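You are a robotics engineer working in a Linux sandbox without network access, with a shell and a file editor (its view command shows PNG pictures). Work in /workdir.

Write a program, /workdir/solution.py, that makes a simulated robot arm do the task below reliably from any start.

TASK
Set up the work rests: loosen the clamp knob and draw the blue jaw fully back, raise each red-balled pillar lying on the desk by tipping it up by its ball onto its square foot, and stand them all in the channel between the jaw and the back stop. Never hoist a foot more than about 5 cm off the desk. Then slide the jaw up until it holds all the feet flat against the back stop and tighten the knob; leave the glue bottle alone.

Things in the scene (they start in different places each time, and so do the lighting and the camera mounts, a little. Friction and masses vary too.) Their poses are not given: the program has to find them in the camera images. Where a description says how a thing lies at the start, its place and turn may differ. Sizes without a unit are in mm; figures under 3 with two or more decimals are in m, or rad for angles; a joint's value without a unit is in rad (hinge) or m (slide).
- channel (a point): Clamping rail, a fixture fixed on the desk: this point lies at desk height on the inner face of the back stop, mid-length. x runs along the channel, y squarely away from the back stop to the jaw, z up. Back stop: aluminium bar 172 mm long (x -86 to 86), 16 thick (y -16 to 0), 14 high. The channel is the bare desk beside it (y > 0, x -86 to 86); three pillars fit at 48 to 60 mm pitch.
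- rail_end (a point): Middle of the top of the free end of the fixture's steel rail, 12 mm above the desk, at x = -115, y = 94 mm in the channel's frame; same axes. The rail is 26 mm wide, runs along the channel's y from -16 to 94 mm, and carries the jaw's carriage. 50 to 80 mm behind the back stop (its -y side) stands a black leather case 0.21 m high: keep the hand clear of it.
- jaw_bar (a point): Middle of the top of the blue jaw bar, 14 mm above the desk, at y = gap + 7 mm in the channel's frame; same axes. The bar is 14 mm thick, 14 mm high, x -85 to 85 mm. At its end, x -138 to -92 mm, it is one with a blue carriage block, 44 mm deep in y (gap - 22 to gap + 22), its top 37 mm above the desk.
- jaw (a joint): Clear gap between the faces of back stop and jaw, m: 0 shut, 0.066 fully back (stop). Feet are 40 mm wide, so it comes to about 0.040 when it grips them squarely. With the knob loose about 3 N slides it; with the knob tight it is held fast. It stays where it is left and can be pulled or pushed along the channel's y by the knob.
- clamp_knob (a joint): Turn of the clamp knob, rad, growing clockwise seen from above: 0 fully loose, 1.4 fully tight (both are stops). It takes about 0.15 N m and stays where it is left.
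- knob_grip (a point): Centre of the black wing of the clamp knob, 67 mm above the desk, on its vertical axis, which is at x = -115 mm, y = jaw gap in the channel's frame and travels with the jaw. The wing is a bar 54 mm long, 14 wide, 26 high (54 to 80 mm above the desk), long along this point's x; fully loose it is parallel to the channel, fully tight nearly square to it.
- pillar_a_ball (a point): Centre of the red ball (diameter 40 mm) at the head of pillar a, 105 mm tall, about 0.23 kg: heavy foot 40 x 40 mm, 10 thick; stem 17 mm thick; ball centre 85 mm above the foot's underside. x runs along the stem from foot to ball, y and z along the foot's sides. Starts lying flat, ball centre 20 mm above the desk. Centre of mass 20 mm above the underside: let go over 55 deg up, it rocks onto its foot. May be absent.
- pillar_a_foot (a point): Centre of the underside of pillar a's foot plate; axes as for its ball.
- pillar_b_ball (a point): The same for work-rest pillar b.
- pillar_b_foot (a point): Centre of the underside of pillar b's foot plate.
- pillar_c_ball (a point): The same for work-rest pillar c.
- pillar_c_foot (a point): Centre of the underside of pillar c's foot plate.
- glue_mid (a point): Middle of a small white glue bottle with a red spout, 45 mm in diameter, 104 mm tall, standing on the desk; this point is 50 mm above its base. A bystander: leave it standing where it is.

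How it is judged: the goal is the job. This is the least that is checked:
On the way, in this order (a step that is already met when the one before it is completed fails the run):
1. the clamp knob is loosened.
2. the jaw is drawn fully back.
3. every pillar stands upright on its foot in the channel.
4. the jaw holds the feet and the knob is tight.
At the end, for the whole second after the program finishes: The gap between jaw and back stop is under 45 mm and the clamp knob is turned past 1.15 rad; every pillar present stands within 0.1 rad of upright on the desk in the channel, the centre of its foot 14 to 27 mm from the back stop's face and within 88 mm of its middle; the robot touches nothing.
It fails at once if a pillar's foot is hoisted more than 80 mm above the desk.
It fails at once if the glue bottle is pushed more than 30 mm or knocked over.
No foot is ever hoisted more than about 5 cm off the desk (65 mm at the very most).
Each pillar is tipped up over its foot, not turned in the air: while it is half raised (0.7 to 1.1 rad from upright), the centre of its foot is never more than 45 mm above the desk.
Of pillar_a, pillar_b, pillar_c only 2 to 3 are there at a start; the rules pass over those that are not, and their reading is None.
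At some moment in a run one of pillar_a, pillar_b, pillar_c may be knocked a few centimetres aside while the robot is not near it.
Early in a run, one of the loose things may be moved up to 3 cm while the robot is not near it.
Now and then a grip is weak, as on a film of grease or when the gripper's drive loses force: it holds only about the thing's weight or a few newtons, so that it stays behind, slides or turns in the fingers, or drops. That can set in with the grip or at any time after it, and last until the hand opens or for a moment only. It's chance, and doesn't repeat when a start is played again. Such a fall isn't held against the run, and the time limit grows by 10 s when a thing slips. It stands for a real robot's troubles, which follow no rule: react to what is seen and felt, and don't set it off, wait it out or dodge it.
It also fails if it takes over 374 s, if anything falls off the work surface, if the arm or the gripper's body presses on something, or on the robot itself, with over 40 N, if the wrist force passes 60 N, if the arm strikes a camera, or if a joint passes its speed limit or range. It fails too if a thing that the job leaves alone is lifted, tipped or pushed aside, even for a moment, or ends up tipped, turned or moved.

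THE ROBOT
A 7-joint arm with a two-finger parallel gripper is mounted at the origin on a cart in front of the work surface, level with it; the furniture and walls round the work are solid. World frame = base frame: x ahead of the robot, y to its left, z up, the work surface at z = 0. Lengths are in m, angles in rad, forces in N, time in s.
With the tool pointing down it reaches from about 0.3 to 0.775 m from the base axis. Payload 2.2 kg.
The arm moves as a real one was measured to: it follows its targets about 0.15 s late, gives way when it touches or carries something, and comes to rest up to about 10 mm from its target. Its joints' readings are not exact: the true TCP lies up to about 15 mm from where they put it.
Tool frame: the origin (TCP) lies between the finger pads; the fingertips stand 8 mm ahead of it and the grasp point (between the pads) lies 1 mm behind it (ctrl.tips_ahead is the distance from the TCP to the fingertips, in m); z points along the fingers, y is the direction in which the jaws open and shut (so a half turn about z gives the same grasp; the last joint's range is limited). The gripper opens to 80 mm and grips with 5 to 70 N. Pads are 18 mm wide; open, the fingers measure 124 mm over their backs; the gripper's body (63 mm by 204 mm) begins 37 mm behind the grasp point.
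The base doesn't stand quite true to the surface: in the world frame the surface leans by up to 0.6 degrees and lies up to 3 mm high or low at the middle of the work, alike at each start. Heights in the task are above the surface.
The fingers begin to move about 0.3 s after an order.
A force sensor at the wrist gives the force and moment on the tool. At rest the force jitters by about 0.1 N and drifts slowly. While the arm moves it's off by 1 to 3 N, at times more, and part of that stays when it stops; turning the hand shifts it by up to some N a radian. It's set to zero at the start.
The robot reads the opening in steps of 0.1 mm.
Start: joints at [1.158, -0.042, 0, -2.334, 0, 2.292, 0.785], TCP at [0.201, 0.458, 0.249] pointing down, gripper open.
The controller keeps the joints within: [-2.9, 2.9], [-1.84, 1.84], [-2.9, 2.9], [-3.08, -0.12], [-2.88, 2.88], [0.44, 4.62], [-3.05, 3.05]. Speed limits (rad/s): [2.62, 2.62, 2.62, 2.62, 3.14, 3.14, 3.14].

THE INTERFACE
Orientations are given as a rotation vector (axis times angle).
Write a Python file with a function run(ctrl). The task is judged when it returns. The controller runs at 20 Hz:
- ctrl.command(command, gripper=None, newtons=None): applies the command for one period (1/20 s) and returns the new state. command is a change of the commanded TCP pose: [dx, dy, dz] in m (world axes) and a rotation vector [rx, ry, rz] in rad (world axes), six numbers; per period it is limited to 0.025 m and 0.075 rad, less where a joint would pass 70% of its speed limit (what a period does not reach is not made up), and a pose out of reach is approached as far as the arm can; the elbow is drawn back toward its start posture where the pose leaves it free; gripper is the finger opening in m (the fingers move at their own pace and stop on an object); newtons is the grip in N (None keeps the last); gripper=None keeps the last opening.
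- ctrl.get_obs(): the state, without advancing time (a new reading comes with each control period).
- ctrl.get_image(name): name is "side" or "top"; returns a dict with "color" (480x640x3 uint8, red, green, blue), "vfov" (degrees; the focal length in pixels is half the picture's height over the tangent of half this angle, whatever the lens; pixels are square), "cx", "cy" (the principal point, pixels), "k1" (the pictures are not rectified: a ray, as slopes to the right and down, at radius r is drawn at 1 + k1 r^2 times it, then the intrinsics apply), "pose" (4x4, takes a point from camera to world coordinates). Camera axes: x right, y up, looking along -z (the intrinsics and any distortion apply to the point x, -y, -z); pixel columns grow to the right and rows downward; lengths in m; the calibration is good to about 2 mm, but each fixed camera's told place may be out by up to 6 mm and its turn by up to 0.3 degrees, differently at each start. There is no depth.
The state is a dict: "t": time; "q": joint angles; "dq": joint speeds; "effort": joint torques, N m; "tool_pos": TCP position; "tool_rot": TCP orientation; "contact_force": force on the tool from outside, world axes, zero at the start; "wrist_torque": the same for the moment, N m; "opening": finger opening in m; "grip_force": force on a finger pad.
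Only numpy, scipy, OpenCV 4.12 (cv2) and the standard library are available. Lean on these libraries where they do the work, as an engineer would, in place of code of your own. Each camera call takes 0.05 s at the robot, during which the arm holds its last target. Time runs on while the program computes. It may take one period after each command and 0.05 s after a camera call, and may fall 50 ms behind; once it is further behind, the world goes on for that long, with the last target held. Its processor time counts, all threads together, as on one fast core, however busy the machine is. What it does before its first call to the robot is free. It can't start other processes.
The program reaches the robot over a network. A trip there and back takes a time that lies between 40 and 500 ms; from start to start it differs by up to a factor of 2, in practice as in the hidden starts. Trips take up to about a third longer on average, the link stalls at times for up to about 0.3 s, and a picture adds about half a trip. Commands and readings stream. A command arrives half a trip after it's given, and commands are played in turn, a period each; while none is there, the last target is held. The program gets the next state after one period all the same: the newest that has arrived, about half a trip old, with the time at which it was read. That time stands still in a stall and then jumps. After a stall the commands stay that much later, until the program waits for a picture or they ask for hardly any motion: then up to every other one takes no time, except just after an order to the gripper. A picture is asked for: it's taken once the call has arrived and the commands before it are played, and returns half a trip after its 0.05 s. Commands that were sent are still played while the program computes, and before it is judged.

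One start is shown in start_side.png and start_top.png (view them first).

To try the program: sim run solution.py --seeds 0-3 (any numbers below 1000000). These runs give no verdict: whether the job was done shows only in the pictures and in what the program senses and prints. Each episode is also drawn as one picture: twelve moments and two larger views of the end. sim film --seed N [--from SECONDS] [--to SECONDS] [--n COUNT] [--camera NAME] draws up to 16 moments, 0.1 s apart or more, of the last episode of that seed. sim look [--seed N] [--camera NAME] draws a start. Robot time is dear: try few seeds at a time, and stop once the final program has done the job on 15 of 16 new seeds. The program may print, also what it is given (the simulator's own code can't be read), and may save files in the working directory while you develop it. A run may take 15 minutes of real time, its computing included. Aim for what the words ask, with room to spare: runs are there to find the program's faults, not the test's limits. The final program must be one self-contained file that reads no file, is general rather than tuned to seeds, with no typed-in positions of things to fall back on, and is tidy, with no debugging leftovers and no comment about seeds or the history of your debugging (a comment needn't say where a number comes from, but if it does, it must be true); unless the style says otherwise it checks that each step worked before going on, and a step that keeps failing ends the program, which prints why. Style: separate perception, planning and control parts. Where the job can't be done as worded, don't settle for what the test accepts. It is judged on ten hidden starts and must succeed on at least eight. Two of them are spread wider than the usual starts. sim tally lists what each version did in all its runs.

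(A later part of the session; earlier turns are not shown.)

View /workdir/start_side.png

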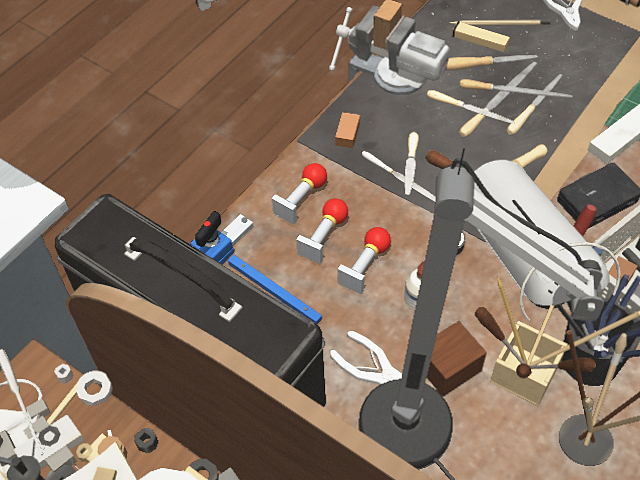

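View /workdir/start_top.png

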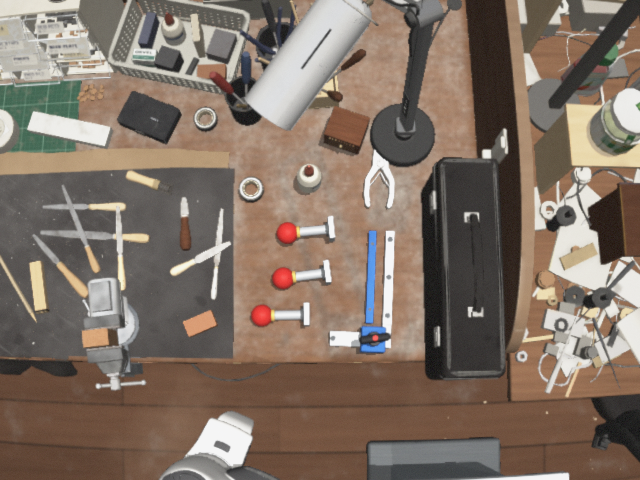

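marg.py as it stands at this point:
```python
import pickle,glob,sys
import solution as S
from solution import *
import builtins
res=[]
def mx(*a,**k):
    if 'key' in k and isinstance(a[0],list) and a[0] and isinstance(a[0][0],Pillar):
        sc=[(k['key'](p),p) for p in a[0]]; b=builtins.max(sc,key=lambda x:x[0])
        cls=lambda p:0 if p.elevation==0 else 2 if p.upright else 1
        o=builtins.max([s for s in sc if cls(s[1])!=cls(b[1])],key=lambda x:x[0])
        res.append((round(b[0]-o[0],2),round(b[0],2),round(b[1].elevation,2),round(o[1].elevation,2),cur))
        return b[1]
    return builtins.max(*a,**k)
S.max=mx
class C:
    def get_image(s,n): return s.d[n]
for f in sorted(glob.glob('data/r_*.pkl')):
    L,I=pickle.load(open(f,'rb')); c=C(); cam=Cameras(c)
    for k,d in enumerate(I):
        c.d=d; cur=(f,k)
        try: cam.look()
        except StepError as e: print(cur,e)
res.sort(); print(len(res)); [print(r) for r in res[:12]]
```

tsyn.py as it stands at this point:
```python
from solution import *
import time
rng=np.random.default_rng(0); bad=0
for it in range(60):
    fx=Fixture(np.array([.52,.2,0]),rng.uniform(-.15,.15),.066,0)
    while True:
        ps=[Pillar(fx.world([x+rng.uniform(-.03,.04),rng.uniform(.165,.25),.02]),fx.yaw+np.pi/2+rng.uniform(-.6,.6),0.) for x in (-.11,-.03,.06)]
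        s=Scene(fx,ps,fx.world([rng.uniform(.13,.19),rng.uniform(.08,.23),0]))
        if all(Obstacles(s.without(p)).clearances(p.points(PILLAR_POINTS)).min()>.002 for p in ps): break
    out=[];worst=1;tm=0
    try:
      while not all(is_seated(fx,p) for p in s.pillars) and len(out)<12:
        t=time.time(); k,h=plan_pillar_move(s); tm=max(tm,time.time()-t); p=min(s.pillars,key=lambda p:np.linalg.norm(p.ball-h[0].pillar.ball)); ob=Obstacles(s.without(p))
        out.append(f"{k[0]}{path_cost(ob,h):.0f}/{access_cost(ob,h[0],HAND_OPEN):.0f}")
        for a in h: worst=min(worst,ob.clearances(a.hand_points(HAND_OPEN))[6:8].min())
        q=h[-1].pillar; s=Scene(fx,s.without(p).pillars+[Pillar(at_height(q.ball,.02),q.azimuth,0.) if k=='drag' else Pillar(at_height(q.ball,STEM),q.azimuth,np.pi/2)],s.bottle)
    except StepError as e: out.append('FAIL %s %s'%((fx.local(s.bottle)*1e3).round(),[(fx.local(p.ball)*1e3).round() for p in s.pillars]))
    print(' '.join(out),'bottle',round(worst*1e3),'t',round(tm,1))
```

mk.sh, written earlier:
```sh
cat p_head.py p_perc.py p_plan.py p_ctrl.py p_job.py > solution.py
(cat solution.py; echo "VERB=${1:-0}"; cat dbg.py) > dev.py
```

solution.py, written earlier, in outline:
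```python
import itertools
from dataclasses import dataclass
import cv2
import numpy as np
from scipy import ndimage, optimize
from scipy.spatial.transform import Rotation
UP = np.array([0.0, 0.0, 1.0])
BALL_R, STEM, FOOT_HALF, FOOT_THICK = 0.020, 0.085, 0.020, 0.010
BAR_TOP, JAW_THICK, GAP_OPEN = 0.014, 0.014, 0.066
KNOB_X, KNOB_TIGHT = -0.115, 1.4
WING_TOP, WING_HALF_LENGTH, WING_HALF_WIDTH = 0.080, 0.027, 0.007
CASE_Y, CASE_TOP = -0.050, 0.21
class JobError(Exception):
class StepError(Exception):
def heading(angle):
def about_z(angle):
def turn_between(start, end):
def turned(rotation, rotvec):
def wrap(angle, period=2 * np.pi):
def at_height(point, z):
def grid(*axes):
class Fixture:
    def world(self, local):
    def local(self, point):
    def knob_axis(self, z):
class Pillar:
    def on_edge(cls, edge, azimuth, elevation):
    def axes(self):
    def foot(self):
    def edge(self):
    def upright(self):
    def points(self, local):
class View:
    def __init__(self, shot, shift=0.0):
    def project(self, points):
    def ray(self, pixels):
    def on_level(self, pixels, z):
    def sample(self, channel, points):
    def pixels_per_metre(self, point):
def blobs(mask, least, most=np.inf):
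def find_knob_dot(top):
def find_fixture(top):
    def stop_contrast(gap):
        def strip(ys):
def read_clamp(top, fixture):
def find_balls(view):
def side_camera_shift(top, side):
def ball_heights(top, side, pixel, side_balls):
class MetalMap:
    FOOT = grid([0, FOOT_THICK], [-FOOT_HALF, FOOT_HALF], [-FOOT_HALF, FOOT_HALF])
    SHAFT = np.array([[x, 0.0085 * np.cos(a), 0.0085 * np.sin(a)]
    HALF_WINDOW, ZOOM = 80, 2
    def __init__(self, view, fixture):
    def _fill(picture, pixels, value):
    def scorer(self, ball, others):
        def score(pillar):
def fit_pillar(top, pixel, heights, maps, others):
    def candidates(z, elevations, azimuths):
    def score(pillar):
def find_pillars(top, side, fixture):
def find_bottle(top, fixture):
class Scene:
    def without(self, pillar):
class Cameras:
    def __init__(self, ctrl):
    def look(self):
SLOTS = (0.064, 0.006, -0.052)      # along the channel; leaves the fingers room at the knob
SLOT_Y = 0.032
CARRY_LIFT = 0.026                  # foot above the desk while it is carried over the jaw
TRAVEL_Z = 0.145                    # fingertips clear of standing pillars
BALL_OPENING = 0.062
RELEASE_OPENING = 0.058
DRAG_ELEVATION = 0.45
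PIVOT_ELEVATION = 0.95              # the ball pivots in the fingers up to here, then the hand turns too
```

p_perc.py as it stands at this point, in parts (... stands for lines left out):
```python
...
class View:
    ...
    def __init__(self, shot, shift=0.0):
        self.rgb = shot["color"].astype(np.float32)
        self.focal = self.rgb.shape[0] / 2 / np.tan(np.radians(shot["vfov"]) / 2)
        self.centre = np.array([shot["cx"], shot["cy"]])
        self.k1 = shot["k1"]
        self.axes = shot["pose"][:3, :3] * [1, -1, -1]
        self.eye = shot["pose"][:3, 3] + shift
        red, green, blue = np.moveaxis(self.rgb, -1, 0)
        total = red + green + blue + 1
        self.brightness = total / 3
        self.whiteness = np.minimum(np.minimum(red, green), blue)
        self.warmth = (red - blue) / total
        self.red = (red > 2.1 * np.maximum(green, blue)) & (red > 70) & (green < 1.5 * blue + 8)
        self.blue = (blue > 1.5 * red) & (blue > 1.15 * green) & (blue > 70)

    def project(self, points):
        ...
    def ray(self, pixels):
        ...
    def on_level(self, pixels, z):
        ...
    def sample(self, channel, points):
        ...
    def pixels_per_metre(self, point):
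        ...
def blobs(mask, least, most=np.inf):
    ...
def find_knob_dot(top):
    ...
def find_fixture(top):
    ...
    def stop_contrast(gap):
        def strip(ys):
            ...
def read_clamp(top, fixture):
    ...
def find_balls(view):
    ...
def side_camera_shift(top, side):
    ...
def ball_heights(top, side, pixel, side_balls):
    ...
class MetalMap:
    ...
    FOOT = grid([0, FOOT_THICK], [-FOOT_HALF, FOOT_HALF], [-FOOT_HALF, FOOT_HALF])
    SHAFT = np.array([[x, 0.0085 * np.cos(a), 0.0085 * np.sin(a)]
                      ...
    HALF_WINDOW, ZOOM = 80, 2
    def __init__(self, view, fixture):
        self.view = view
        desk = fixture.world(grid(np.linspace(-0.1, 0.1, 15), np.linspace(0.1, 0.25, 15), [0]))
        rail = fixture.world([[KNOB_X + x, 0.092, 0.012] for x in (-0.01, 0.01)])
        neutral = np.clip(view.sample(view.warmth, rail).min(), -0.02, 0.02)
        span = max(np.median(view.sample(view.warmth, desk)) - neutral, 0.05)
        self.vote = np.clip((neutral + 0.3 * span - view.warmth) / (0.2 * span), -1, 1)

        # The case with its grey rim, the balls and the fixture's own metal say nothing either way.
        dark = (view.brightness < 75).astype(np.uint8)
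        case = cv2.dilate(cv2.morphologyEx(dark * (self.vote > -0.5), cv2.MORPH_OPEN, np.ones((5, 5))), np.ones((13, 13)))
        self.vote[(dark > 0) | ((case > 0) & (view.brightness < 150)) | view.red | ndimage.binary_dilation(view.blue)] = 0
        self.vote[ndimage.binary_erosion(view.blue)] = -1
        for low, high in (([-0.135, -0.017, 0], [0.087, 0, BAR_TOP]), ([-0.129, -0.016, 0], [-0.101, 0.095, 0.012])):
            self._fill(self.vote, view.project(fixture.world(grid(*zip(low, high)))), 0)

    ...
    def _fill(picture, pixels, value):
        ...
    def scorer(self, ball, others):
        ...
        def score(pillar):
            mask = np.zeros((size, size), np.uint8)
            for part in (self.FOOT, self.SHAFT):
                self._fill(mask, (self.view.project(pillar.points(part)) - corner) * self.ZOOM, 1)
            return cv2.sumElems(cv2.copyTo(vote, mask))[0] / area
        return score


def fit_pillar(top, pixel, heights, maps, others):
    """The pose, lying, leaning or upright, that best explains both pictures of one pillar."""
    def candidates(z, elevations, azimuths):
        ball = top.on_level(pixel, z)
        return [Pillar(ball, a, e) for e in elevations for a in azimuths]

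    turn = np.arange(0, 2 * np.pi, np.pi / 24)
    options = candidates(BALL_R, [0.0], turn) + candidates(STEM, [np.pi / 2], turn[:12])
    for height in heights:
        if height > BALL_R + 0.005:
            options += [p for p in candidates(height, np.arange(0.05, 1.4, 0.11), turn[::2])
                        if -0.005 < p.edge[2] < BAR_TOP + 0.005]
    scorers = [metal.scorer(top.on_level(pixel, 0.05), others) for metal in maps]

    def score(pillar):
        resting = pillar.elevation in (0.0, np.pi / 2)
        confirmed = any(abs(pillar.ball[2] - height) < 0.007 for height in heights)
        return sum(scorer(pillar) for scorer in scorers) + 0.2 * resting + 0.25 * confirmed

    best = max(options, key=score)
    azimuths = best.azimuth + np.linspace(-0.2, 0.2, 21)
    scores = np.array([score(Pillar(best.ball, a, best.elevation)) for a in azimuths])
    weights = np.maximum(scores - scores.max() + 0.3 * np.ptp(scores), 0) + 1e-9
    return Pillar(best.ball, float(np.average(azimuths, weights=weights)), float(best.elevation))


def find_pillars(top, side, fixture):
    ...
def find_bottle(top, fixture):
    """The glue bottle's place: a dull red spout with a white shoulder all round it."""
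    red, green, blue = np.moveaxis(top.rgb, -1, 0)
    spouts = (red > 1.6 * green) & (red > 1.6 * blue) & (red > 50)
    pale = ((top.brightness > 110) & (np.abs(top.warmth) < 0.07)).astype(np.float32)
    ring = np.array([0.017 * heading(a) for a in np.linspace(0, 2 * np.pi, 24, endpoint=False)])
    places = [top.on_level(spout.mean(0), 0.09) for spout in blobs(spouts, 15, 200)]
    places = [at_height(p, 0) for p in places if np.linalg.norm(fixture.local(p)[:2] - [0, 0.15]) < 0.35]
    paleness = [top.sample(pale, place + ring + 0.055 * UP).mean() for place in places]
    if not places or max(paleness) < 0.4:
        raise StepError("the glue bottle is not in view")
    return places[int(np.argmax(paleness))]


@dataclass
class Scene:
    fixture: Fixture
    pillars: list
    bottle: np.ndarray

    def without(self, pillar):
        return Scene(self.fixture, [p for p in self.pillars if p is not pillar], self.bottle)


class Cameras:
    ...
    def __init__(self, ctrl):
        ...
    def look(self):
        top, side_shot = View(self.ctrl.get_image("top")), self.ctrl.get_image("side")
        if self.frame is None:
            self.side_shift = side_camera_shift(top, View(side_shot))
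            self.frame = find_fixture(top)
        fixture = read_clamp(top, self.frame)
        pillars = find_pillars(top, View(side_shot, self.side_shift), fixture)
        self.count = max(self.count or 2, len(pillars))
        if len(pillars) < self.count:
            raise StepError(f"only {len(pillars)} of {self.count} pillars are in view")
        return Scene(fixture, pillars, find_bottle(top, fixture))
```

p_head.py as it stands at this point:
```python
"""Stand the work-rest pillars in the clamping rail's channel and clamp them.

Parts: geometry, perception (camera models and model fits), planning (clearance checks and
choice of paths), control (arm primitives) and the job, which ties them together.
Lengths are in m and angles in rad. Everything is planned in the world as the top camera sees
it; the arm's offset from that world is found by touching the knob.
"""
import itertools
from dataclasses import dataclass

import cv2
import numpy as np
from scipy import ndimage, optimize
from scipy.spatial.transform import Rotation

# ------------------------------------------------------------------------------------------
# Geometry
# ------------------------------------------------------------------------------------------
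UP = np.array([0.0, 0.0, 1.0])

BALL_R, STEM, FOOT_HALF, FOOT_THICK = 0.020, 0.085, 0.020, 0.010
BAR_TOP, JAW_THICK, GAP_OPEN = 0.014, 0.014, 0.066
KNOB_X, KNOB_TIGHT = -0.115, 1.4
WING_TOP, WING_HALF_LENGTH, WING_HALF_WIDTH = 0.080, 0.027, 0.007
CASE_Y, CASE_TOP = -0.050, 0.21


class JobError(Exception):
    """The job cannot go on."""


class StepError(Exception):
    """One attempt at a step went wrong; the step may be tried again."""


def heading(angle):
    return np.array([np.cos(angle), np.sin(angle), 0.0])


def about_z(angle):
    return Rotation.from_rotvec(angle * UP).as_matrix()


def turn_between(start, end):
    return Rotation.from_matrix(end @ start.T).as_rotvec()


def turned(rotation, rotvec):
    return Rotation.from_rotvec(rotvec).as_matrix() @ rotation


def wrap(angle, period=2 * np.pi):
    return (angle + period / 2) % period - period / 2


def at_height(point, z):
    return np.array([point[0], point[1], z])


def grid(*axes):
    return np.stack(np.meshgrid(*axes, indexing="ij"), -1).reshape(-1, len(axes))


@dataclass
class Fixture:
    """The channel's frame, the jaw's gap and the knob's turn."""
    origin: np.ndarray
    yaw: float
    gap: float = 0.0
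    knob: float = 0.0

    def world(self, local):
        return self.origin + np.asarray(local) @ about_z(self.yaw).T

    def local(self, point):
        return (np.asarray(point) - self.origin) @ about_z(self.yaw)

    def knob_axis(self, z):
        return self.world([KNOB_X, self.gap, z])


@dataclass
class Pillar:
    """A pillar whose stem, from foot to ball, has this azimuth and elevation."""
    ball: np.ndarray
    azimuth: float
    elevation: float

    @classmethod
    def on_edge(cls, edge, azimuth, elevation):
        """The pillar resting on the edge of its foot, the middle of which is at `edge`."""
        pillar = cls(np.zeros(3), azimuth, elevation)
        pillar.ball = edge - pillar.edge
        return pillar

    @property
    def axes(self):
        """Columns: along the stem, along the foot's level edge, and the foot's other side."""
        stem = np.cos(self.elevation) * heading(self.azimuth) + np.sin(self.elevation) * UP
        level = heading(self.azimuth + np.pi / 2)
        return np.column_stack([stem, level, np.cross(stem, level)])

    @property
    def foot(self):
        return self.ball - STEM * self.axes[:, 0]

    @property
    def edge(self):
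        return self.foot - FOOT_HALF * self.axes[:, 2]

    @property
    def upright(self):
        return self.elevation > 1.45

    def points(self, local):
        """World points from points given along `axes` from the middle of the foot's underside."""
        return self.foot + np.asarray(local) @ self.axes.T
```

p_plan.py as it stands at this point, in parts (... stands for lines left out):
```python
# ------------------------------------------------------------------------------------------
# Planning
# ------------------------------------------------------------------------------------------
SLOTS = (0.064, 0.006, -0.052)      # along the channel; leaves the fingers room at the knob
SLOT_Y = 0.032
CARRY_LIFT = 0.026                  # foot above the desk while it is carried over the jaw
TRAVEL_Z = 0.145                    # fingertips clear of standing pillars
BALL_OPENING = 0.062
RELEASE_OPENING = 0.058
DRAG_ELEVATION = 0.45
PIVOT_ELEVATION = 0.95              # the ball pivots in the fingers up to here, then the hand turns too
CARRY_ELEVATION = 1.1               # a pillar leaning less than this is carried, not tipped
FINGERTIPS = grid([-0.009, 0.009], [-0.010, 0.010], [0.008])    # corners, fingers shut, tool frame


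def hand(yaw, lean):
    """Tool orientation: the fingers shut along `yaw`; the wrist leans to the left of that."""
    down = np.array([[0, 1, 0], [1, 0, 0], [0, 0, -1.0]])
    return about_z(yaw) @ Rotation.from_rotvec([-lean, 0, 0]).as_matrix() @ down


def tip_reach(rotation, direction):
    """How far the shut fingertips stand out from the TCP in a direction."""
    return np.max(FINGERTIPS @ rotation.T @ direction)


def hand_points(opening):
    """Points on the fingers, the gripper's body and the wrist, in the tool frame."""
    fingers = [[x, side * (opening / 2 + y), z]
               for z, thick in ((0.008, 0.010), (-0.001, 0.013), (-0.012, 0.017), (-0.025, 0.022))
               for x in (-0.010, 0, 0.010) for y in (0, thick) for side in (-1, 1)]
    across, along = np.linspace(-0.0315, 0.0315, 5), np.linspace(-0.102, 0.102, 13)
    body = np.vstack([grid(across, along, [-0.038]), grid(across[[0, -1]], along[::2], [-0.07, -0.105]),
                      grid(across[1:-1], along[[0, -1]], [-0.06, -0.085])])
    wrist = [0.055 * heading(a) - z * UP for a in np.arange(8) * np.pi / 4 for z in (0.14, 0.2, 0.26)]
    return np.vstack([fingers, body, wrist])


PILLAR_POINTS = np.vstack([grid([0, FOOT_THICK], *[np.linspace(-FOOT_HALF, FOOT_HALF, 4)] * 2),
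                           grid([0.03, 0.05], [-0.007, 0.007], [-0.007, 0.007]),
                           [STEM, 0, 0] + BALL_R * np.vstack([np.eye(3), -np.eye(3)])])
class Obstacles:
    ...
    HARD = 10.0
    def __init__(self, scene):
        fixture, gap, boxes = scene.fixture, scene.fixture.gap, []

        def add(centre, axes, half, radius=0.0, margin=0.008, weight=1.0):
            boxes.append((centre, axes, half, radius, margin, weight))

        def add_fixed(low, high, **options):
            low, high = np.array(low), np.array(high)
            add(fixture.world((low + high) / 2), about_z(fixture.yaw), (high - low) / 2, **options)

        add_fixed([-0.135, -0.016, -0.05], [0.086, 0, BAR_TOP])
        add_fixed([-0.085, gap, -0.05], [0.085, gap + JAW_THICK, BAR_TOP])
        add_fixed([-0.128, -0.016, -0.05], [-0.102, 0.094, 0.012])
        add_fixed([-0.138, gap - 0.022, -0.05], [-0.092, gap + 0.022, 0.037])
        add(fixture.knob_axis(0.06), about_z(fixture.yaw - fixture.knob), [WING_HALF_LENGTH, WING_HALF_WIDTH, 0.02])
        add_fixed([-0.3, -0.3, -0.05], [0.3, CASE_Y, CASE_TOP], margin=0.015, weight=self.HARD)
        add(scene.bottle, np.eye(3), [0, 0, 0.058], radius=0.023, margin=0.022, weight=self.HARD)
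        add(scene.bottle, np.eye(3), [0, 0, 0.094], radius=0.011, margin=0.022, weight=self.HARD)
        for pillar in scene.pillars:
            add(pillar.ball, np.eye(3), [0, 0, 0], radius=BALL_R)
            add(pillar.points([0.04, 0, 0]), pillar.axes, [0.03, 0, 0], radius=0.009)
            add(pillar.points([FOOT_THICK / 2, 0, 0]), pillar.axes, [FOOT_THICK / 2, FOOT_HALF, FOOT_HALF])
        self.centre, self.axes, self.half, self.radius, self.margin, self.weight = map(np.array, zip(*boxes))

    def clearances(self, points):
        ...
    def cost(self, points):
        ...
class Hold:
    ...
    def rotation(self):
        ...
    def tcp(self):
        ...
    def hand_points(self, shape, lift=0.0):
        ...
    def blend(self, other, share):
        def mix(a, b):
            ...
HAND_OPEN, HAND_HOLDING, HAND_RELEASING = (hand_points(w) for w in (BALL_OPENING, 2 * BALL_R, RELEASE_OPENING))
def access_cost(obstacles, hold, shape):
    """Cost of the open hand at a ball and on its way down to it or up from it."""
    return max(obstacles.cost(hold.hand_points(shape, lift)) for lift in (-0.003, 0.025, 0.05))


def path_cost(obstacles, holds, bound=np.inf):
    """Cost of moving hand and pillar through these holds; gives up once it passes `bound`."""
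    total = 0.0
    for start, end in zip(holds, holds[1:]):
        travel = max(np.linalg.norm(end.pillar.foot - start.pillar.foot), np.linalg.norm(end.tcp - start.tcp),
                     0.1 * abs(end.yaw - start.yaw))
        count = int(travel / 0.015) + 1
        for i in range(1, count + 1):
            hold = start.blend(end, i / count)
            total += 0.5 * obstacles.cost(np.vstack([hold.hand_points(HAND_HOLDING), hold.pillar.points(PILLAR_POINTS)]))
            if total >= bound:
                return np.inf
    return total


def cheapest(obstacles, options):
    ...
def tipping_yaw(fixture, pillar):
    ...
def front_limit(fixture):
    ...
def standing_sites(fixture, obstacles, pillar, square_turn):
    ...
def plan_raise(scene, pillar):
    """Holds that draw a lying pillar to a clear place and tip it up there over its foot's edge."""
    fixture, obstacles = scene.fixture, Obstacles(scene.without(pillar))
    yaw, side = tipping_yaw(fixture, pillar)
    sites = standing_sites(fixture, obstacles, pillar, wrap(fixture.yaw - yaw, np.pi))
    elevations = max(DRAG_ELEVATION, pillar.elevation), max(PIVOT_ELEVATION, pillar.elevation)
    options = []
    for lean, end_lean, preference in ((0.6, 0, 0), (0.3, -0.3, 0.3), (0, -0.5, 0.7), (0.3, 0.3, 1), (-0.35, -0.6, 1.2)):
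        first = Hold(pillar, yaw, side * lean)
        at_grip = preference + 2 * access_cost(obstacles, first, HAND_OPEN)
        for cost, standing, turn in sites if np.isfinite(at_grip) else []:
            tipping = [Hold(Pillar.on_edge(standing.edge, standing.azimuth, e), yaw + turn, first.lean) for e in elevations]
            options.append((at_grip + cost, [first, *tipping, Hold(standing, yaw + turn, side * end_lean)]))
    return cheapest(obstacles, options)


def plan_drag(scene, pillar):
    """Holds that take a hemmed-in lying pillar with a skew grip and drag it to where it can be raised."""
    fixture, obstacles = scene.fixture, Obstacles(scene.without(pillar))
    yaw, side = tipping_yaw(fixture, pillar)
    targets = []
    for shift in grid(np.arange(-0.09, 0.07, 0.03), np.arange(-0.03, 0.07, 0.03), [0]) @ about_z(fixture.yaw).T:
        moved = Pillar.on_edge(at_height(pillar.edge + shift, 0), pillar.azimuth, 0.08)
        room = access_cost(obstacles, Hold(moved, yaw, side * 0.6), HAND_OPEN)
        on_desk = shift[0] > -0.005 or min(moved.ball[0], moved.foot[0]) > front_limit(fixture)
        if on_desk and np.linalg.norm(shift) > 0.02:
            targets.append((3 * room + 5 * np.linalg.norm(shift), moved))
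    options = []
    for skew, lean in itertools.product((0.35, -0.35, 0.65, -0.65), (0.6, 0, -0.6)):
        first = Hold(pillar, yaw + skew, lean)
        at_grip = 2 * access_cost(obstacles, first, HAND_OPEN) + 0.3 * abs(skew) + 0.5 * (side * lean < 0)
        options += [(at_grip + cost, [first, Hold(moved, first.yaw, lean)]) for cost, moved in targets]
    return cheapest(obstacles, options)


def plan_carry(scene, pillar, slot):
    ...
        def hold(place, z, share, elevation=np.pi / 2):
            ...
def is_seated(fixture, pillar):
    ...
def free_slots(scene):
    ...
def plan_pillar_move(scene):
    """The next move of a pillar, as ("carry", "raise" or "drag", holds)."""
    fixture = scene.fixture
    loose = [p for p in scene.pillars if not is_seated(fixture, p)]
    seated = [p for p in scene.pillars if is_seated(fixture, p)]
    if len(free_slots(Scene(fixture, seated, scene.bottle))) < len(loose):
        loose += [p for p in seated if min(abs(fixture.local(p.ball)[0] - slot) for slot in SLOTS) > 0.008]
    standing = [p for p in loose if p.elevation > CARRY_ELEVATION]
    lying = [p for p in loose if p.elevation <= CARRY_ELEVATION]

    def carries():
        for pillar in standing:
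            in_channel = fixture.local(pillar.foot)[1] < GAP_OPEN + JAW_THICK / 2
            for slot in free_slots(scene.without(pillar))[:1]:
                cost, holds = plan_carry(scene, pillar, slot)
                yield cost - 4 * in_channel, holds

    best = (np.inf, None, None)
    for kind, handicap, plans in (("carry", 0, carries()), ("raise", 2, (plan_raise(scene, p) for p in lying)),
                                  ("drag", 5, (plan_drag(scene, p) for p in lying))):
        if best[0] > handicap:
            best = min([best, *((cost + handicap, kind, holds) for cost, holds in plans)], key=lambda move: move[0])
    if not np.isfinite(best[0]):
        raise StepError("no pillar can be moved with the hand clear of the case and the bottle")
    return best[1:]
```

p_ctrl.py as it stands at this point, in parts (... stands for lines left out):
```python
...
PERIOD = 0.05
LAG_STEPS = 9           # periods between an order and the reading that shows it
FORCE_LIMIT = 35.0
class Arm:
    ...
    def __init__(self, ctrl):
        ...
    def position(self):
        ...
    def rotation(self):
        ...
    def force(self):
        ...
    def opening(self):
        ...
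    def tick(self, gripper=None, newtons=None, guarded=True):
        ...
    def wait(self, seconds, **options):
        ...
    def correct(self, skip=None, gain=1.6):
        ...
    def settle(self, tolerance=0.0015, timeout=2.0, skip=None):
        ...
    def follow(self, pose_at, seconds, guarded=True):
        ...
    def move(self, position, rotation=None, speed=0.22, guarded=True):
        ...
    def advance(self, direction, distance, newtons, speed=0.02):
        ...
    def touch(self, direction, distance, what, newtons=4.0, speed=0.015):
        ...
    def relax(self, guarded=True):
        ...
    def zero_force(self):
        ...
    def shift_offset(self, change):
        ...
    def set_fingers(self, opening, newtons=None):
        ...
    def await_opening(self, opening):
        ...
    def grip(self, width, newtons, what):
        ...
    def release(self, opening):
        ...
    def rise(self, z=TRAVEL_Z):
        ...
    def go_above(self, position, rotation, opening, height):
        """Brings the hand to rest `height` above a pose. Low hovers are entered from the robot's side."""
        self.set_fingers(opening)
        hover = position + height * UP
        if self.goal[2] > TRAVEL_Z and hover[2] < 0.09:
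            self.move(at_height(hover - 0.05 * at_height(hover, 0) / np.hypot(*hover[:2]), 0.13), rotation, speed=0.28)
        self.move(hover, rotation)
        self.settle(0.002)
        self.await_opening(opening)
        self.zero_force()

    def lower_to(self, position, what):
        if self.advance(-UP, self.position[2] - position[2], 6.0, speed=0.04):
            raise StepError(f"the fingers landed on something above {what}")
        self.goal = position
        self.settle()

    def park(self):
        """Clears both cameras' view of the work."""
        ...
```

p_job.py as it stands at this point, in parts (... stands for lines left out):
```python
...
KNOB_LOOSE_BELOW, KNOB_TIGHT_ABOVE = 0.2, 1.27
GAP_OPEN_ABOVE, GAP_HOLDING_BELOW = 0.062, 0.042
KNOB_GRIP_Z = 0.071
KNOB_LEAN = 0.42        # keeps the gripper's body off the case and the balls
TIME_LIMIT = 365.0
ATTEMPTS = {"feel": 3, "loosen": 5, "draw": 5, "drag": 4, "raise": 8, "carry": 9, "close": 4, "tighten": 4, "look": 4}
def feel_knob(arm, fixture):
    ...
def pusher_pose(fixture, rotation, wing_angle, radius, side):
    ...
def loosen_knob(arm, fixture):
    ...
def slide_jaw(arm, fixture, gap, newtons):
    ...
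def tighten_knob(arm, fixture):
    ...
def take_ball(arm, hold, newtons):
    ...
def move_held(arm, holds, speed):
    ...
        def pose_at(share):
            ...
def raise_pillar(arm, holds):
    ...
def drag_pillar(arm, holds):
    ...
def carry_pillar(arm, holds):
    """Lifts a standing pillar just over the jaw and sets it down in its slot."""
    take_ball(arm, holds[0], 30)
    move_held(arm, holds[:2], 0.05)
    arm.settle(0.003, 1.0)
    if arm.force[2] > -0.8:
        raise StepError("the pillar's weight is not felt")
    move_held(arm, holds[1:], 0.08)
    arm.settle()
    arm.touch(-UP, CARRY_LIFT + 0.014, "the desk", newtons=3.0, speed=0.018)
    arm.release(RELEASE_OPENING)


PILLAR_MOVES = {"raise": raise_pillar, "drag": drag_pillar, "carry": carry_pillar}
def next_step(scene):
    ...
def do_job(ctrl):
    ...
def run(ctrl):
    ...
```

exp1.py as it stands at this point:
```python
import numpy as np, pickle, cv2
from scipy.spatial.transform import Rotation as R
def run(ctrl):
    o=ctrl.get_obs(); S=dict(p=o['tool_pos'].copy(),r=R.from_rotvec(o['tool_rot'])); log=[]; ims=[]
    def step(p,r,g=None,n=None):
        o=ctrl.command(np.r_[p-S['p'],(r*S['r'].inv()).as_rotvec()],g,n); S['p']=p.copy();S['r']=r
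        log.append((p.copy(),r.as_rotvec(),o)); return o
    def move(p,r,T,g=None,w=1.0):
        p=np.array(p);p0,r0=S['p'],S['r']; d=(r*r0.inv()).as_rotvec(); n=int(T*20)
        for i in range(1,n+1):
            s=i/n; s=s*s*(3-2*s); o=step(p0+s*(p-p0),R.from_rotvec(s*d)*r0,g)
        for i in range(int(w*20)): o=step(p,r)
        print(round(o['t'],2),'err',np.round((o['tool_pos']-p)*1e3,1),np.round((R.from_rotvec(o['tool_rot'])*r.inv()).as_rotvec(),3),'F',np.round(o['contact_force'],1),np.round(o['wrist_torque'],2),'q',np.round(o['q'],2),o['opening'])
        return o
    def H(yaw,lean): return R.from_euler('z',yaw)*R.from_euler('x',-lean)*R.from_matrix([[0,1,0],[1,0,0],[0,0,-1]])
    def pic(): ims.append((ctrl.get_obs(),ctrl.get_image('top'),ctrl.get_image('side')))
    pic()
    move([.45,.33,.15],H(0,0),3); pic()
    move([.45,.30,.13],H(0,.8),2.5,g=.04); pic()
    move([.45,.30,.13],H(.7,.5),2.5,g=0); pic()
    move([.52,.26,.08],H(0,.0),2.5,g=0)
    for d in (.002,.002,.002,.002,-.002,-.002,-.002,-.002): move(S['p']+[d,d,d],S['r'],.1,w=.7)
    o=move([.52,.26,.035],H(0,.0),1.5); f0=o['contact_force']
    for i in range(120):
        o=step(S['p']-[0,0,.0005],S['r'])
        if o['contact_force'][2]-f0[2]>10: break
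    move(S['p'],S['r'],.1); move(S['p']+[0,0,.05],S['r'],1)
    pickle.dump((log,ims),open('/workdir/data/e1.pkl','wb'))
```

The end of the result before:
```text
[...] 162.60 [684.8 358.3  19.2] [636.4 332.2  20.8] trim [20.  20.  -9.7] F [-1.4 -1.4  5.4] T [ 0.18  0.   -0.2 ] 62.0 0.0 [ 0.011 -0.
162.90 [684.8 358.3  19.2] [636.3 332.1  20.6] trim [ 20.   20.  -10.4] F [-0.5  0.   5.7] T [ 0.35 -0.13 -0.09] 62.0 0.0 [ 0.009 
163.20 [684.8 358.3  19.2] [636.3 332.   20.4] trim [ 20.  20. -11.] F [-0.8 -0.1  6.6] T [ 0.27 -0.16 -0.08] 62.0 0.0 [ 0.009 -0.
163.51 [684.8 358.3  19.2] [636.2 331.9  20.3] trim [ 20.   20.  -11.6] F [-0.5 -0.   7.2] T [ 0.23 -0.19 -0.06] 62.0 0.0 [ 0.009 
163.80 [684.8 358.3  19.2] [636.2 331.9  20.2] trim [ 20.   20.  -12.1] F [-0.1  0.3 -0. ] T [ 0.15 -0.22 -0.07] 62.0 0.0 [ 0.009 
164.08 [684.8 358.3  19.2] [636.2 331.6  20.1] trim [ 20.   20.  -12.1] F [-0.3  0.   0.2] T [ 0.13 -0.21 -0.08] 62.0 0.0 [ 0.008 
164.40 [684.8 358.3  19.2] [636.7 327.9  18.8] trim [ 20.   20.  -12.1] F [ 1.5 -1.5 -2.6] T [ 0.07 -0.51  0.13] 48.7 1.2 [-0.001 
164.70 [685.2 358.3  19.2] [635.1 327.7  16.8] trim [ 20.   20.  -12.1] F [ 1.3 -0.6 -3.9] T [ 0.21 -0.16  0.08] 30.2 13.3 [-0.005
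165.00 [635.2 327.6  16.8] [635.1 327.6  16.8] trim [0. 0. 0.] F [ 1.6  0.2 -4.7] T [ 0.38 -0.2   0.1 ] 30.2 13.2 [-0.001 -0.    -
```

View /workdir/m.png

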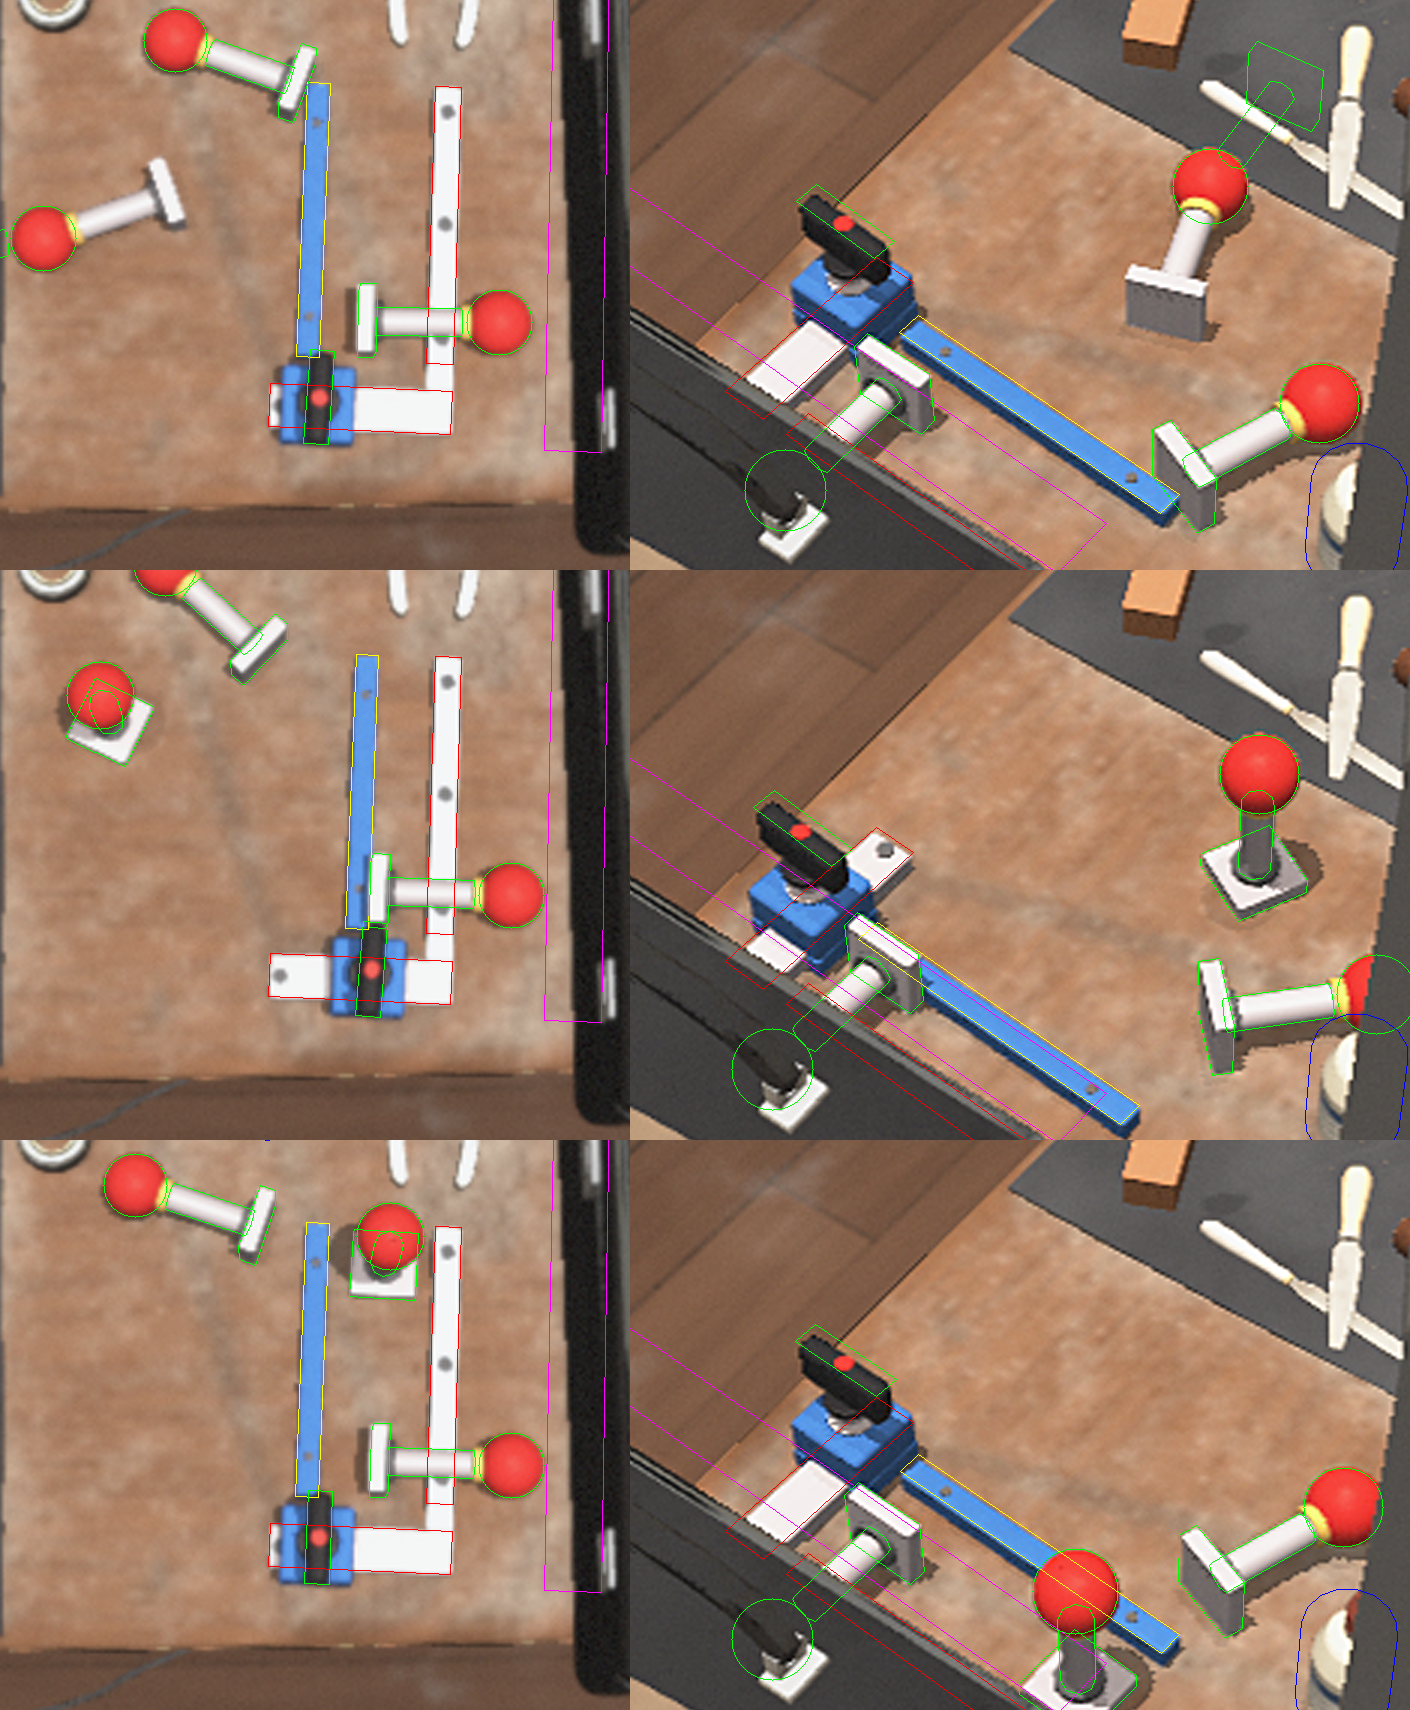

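```bash
cd /workdir; python3 - <<'E'
def sub(s,a,b):
    assert a in s,a
    return s.replace(a,b)
def cut(s,a,b,new):
    i=s.index(a); j=s.index(b,i); return s[:i]+new+s[j:]
s=open('p_perc.py').read()
s=sub(s,"        self.blue =","        self.yellow = ((green > 1.4 * blue) & (green > 0.68 * red) & (red > 140)).astype(np.float32)\n        self.blue =")
s=sub(s,"# The case with its grey rim, the balls","# The dark mat, the case with its grey rim, the balls")
s=sub(s," and the fixture's own metal say nothing either way."," and the fixture's metal say nothing either way.")
s=sub(s,"(view.brightness < 75).astype","(view.brightness < 0.75 * np.median(view.sample(view.brightness, desk))).astype")
s=sub(s,'''        return sum(scorer(pillar) for scorer in scorers) + 0.2 * resting + 0.25 * confirmed
''','''        return sum(scorer(pillar) for scorer in scorers) + 0.2 * resting + 0.25 * confirmed + collar_score(top, pillar)
''')
s=sub(s,"def fit_pillar(",'''def collar_score(top, pillar):
    """For a low pillar, whether its yellow collar shows from above where it should."""
    if pillar.elevation > 0.3:
        return 0.0
    collar = pillar.points(grid(np.linspace(0.060, 0.068, 5), [-0.004, 0, 0.004], [0.009]))
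    return 0.5 * (min(4 * top.sample(top.yellow, collar).mean(), 1) - 0.7)


def fit_pillar(''')
s=sub(s,'''    bottle: np.ndarray

    def without(self, pillar):
        return Scene(self.fixture, [p for p in self.pillars if p is not pillar], self.bottle)
''','''    bottle: np.ndarray
    case_y: float = CASE_Y

    def without(self, pillar):
        return replace(self, pillars=[p for p in self.pillars if p is not pillar])
''')
s=sub(s,'''        return Scene(fixture, pillars, find_bottle(top, fixture))''','''        # A ball that has fallen behind the back stop shows that the case stands further back.
        case_y = min(CASE_Y, *(fixture.local(pillar.ball)[1] - BALL_R - 0.006 for pillar in pillars))
        return Scene(fixture, pillars, find_bottle(top, fixture), case_y)''')
open('p_perc.py','w').write(s)
h=open('p_head.py').read(); h=sub(h,"import dataclass","import dataclass, replace"); open('p_head.py','w').write(h)

s=open('p_plan.py').read()
s=sub(s,"CARRY_LIFT = 0.026 ","CARRY_LIFT = 0.025 ")
s=sub(s,"[0.3, CASE_Y, CASE_TOP]","[0.3, scene.case_y, CASE_TOP]")
s=sub(s,"Scene(fixture, seated, scene.bottle)","replace(scene, pillars=seated)")
s=sub(s,"def hand_points(opening):",'''def stretch(tcp, rotation):
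    """Distance from the arm's shoulder to its wrist; with a straight elbow it is 0.72."""
    approach = rotation[:, 2]
    span = tcp - 0.21 * approach - 0.333 * UP
    along = span @ approach
    return np.hypot(along, np.linalg.norm(span - along * approach) - 0.088)


def reach_cost(hold):
    excess = stretch(hold.tcp, hold.rotation) - 0.665
    return np.inf if excess > 0.025 else (max(excess, 0) / 0.02) ** 2


def hand_points(opening):''')
s=sub(s,"    return max(obstacles.cost(hold.hand_points(shape, lift))","    return reach_cost(hold) + max(obstacles.cost(hold.hand_points(shape, lift))")
s=sub(s,'''            total += 0.5 * obstacles.cost(np.vstack([hold.hand_points(HAND_HOLDING), hold.pillar.points(PILLAR_POINTS)]))
''','''            points = np.vstack([hold.hand_points(HAND_HOLDING), hold.pillar.points(PILLAR_POINTS)])
            total += 0.5 * (obstacles.cost(points) + reach_cost(hold))
''')
s=sub(s,"    for lean, end_lean, preference in ((0.6, 0, 0), (0.3, -0.3, 0.3), (0, -0.5, 0.7), (0.3, 0.3, 1), (-0.35, -0.6, 1.2)):","    for lean, end_lean, preference in TIPPING_LEANS:")
s=sub(s,"FINGERTIPS =","""# The hand's lean away from the foot when tipping starts and when it ends, and what that choice costs.
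TIPPING_LEANS = ((0.6, 0, 0), (0.3, -0.3, 0.3), (0, -0.5, 0.7), (0.3, 0.3, 1), (-0.35, -0.6, 1.2), (-0.6, -0.6, 1.5))
FINGERTIPS =""")
s=sub(s,"        room = access_cost(obstacles, Hold(moved, yaw, side * 0.6), HAND_OPEN)","        room = min(access_cost(obstacles, Hold(moved, yaw, side * lean), HAND_OPEN) for lean in (0.6, 0.3))")
s=sub(s,"(0.6, 0, -0.6)):","(0.6, 0.3, 0, -0.3, -0.6)):")
s=sub(s,"for cost, moved in targets]","for cost, moved in targets]")
open('p_plan.py','w').write(s)

s=open('p_ctrl.py').read()
s=sub(s,'''        self.settle(0.002)
        self.await_opening(opening)
        self.zero_force()
''','''        self.settle(0.002)
        if np.linalg.norm(self.goal - self.position) > 0.008:
            # The controller drops what it cannot reach, so its target is no longer the one sent.
            self.sent, self.sent_rotation = self.obs["tool_pos"], self.rotation
            raise StepError("the arm did not get to its place")
        self.await_opening(opening)
        self.zero_force()
''')
s=sub(s,'''        self.goal = position
        self.settle()
''','''        self.goal = position
        self.settle()
        if np.linalg.norm(self.goal - self.position) > 0.007:
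            raise StepError(f"the fingers did not get down to {what}")
''')
open('p_ctrl.py','w').write(s)
s=open('p_job.py').read()
s=sub(s,"holds[1:], 0.08)","holds[1:], 0.065)")
open('p_job.py','w').write(s)
E
sed -i 's/speed==0.08/speed==0.065/' inj.py; sh mk.sh 0
python3 - <<'E'
from solution import *
import pickle
log,_=pickle.load(open('data/e1.pkl','rb'))
for p,r,o in log[::70]:
    print(round(stretch(o['tool_pos'],Rotation.from_rotvec(o['tool_rot']).as_matrix()),3), round(np.sqrt(.3266**2+.3928**2+2*.3266*.3928*np.cos(o['q'][3]+.467)),3))
L,I=pickle.load(open('data/r_989923333.pkl','rb'))
class C:
    def get_image(s,n): return s.d[n]
c=C(); cam=Cameras(c)
for k,d in enumerate(I[:12]):
    c.d=d; s=cam.look(); fx=s.fixture
    if k<4: continue
    print(k,[((fx.local(p.ball)*1e3).round().tolist(),round(wrap(p.azimuth-fx.yaw),2),round(p.elevation,2),round(collar_score(View(d['top']),p),2)) for p in s.pillars])
    for p in s.pillars:
        if not p.upright:
            for f in (plan_raise,plan_drag):
                c_,h=f(s,p); print('    ',f.__name__,round(c_,1),h and ((fx.local(h[-1].pillar.ball)*1e3).round(),round(h[0].yaw-fx.yaw,2),h[0].lean,h[-1].lean,round(stretch(h[0].tcp,h[0].rotation),3)))
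E
python3 marg.py; python3 tsyn.py | awk '{print}' | grep -E "FAIL|bottle [0-9] |bottle 1[0-2] |d.*d.*d"
```

```text
0.43 0.431
0.468 0.468
0.556 0.561
0.458 0.469
0.492 0.492
0.5 0.5
0.496 0.496
0.496 0.496
0.498 0.498
4 [([-59.0, 131.0, 85.0], 0.39, 1.57, 0.0), ([-18.0, 179.0, 20.0], 1.95, 0.0, 0.15), ([107.0, 162.0, 20.0], 1.26, 0.0, 0.15)]
     plan_raise 0.6 (array([ 15., 130.,  85.]), 0.38, np.float64(0.6), np.float64(0.0), np.float64(0.623))
     plan_drag 0.3 (array([-18., 208.,  27.]), 0.03, 0.3, 0.3, np.float64(0.613))
     plan_raise inf None
     plan_drag 10.4 (array([ 16., 220.,  27.]), 0.34, 0.3, 0.3, np.float64(0.681))
5 [([-18.0, 179.0, 20.0], 1.95, 0.0, 0.15), ([-60.0, -43.0, 20.0], -1.54, 0.0, 0.15), ([107.0, 162.0, 20.0], 1.26, 0.0, 0.15)]
     plan_raise 0.3 (array([ 15., 130.,  85.]), 0.38, np.float64(0.6), np.float64(0.0), np.float64(0.623))
     plan_drag 0.3 (array([-48., 178.,  27.]), 0.73, 0.6, 0.6, np.float64(0.585))
     plan_raise 9.0 (array([-63.,  62.,  85.]), 0.03, np.float64(0.6), np.float64(0.6), np.float64(0.484))
     plan_drag inf None
     plan_raise inf None
     plan_drag 10.1 (array([ 46., 190.,  27.]), 0.34, 0.3, 0.3, np.float64(0.681))
6 [([-60.0, -43.0, 20.0], -1.55, 0.0, 0.15), ([-21.0, 235.0, 20.0], 1.97, 0.0, 0.15), ([107.0, 162.0, 20.0], 1.26, 0.0, 0.15)]
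     plan_raise 8.9 (array([-63.,  62.,  85.]), 0.03, np.float64(0.6), np.float64(0.6), np.float64(0.485))
     plan_drag inf None
     plan_raise 0.0 (array([ 15., 145.,  85.]), 0.4, np.float64(0.6), np.float64(0.0), np.float64(0.662))
     plan_drag 0.3 (array([-50., 234.,  27.]), 0.75, 0.6, 0.6, np.float64(0.624))
     plan_raise inf None
     plan_drag 13.4 (array([ 16., 130.,  27.]), 0.34, 0.3, 0.3, np.float64(0.681))
7 [([37.0, 199.0, 85.0], 1.16, 1.57, 0.0), ([-61.0, -50.0, 20.0], -1.55, 0.0, 0.15), ([136.0, 170.0, 20.0], 0.86, 0.0, 0.15)]
     plan_raise 13.7 (array([-63.,  55.,  85.]), 0.02, np.float64(0.6), np.float64(0.6), np.float64(0.48))
     plan_drag inf None
     plan_raise inf None
     plan_drag inf None
8 [([37.0, 199.0, 85.0], 1.15, 1.57, 0.0), ([-61.0, -50.0, 20.0], -1.56, 0.0, 0.15), ([136.0, 170.0, 20.0], 0.86, 0.0, 0.15)]
     plan_raise 6.7 (array([-62.,  55.,  85.]), 0.01, np.float64(0.6), np.float64(0.6), np.float64(0.481))
     plan_drag inf None
     plan_raise inf None
     plan_drag inf None
9 [([62.0, 31.0, 85.0], 0.0, 1.57, 0.0), ([-61.0, -50.0, 20.0], -1.57, 0.0, 0.15), ([136.0, 170.0, 20.0], 0.86, 0.0, 0.15)]
     plan_raise 8.5 (array([-62.,  55.,  85.]), 0.01, np.float64(0.6), np.float64(0.6), np.float64(0.481))
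     plan_drag inf None
     plan_raise inf None
     plan_drag inf None
10 [([62.0, 31.0, 85.0], 0.0, 1.57, 0.0), ([-61.0, -50.0, 20.0], -1.56, 0.0, 0.15), ([103.0, 187.0, 20.0], 1.29, 0.0, 0.15)]
     plan_raise 8.5 (array([-62.,  55.,  85.]), 0.01, np.float64(0.6), np.float64(0.6), np.float64(0.481))
     plan_drag inf None
     plan_raise 15.9 (array([ 30., 160.,  85.]), -0.28, np.float64(0.0), np.float64(-0.5), np.float64(0.674))
     plan_drag 1.0 (array([ 12., 185.,  27.]), 0.07, 0, 0, np.float64(0.674))
11 [([62.0, 31.0, 85.0], -0.0, 1.57, 0.0), ([-61.0, -50.0, 20.0], -1.56, 0.0, 0.15), ([108.0, 190.0, 20.0], 1.28, 0.0, 0.15)]
     plan_raise 8.4 (array([-62.,  55.,  85.]), 0.01, np.float64(0.6), np.float64(0.6), np.float64(0.481))
     plan_drag inf None
     plan_raise 9.5 (array([ 30., 160.,  85.]), -0.29, np.float64(0.0), np.float64(-0.5), np.float64(0.681))
     plan_drag 1.4 (array([ 18., 189.,  27.]), 0.36, -0.3, -0.3, np.float64(0.672))
446
(np.float64(0.25), np.float64(0.77), 1.57, np.float64(0.71), ('data/r_131561933.pkl', 13))
(np.float64(0.26), np.float64(0.77), 1.57, np.float64(0.71), ('data/r_131561933.pkl', 12))
(np.float64(0.3), np.float64(0.69), 1.57, np.float64(0.93), ('data/r_131561933.pkl', 13))
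(np.float64(0.3), np.float64(0.7), 1.57, np.float64(0.93), ('data/r_131561933.pkl', 12))
(np.float64(0.31), np.float64(0.77), 1.57, np.float64(1.37), ('data/r_131561933.pkl', 12))
(np.float64(0.31), np.float64(0.77), 1.57, np.float64(1.37), ('data/r_131561933.pkl', 13))
(np.float64(0.33), np.float64(0.66), 1.57, np.float64(1.37), ('data/r_131561933.pkl', 12))
(np.float64(0.33), np.float64(0.66), 1.57, np.float64(1.37), ('data/r_131561933.pkl', 12))
(np.float64(0.33), np.float64(0.66), 1.57, np.float64(1.37), ('data/r_131561933.pkl', 13))
(np.float64(0.33), np.float64(0.66), 1.57, np.float64(1.37), ('data/r_131561933.pkl', 13))
(np.float64(0.33), np.float64(0.69), 1.57, np.float64(1.37), ('data/r_131561933.pkl', 13))
(np.float64(0.33), np.float64(0.7), 1.57, np.float64(1.37), ('data/r_131561933.pkl', 12))
r0/0 c0/0 r0/0 c0/0 d0/3 r0/0 c0/0 bottle 11 t 0.2
r0/0 c0/0 r0/0 c0/0 d0/3 r0/0 c0/0 bottle 9 t 0.3
r0/0 c0/0 r0/0 c0/0 d2/8 d0/0 r0/0 c0/0 bottle 11 t 0.3
r0/1 c0/0 r0/0 c0/0 d0/8 r0/0 c0/0 bottle 3 t 0.3
```

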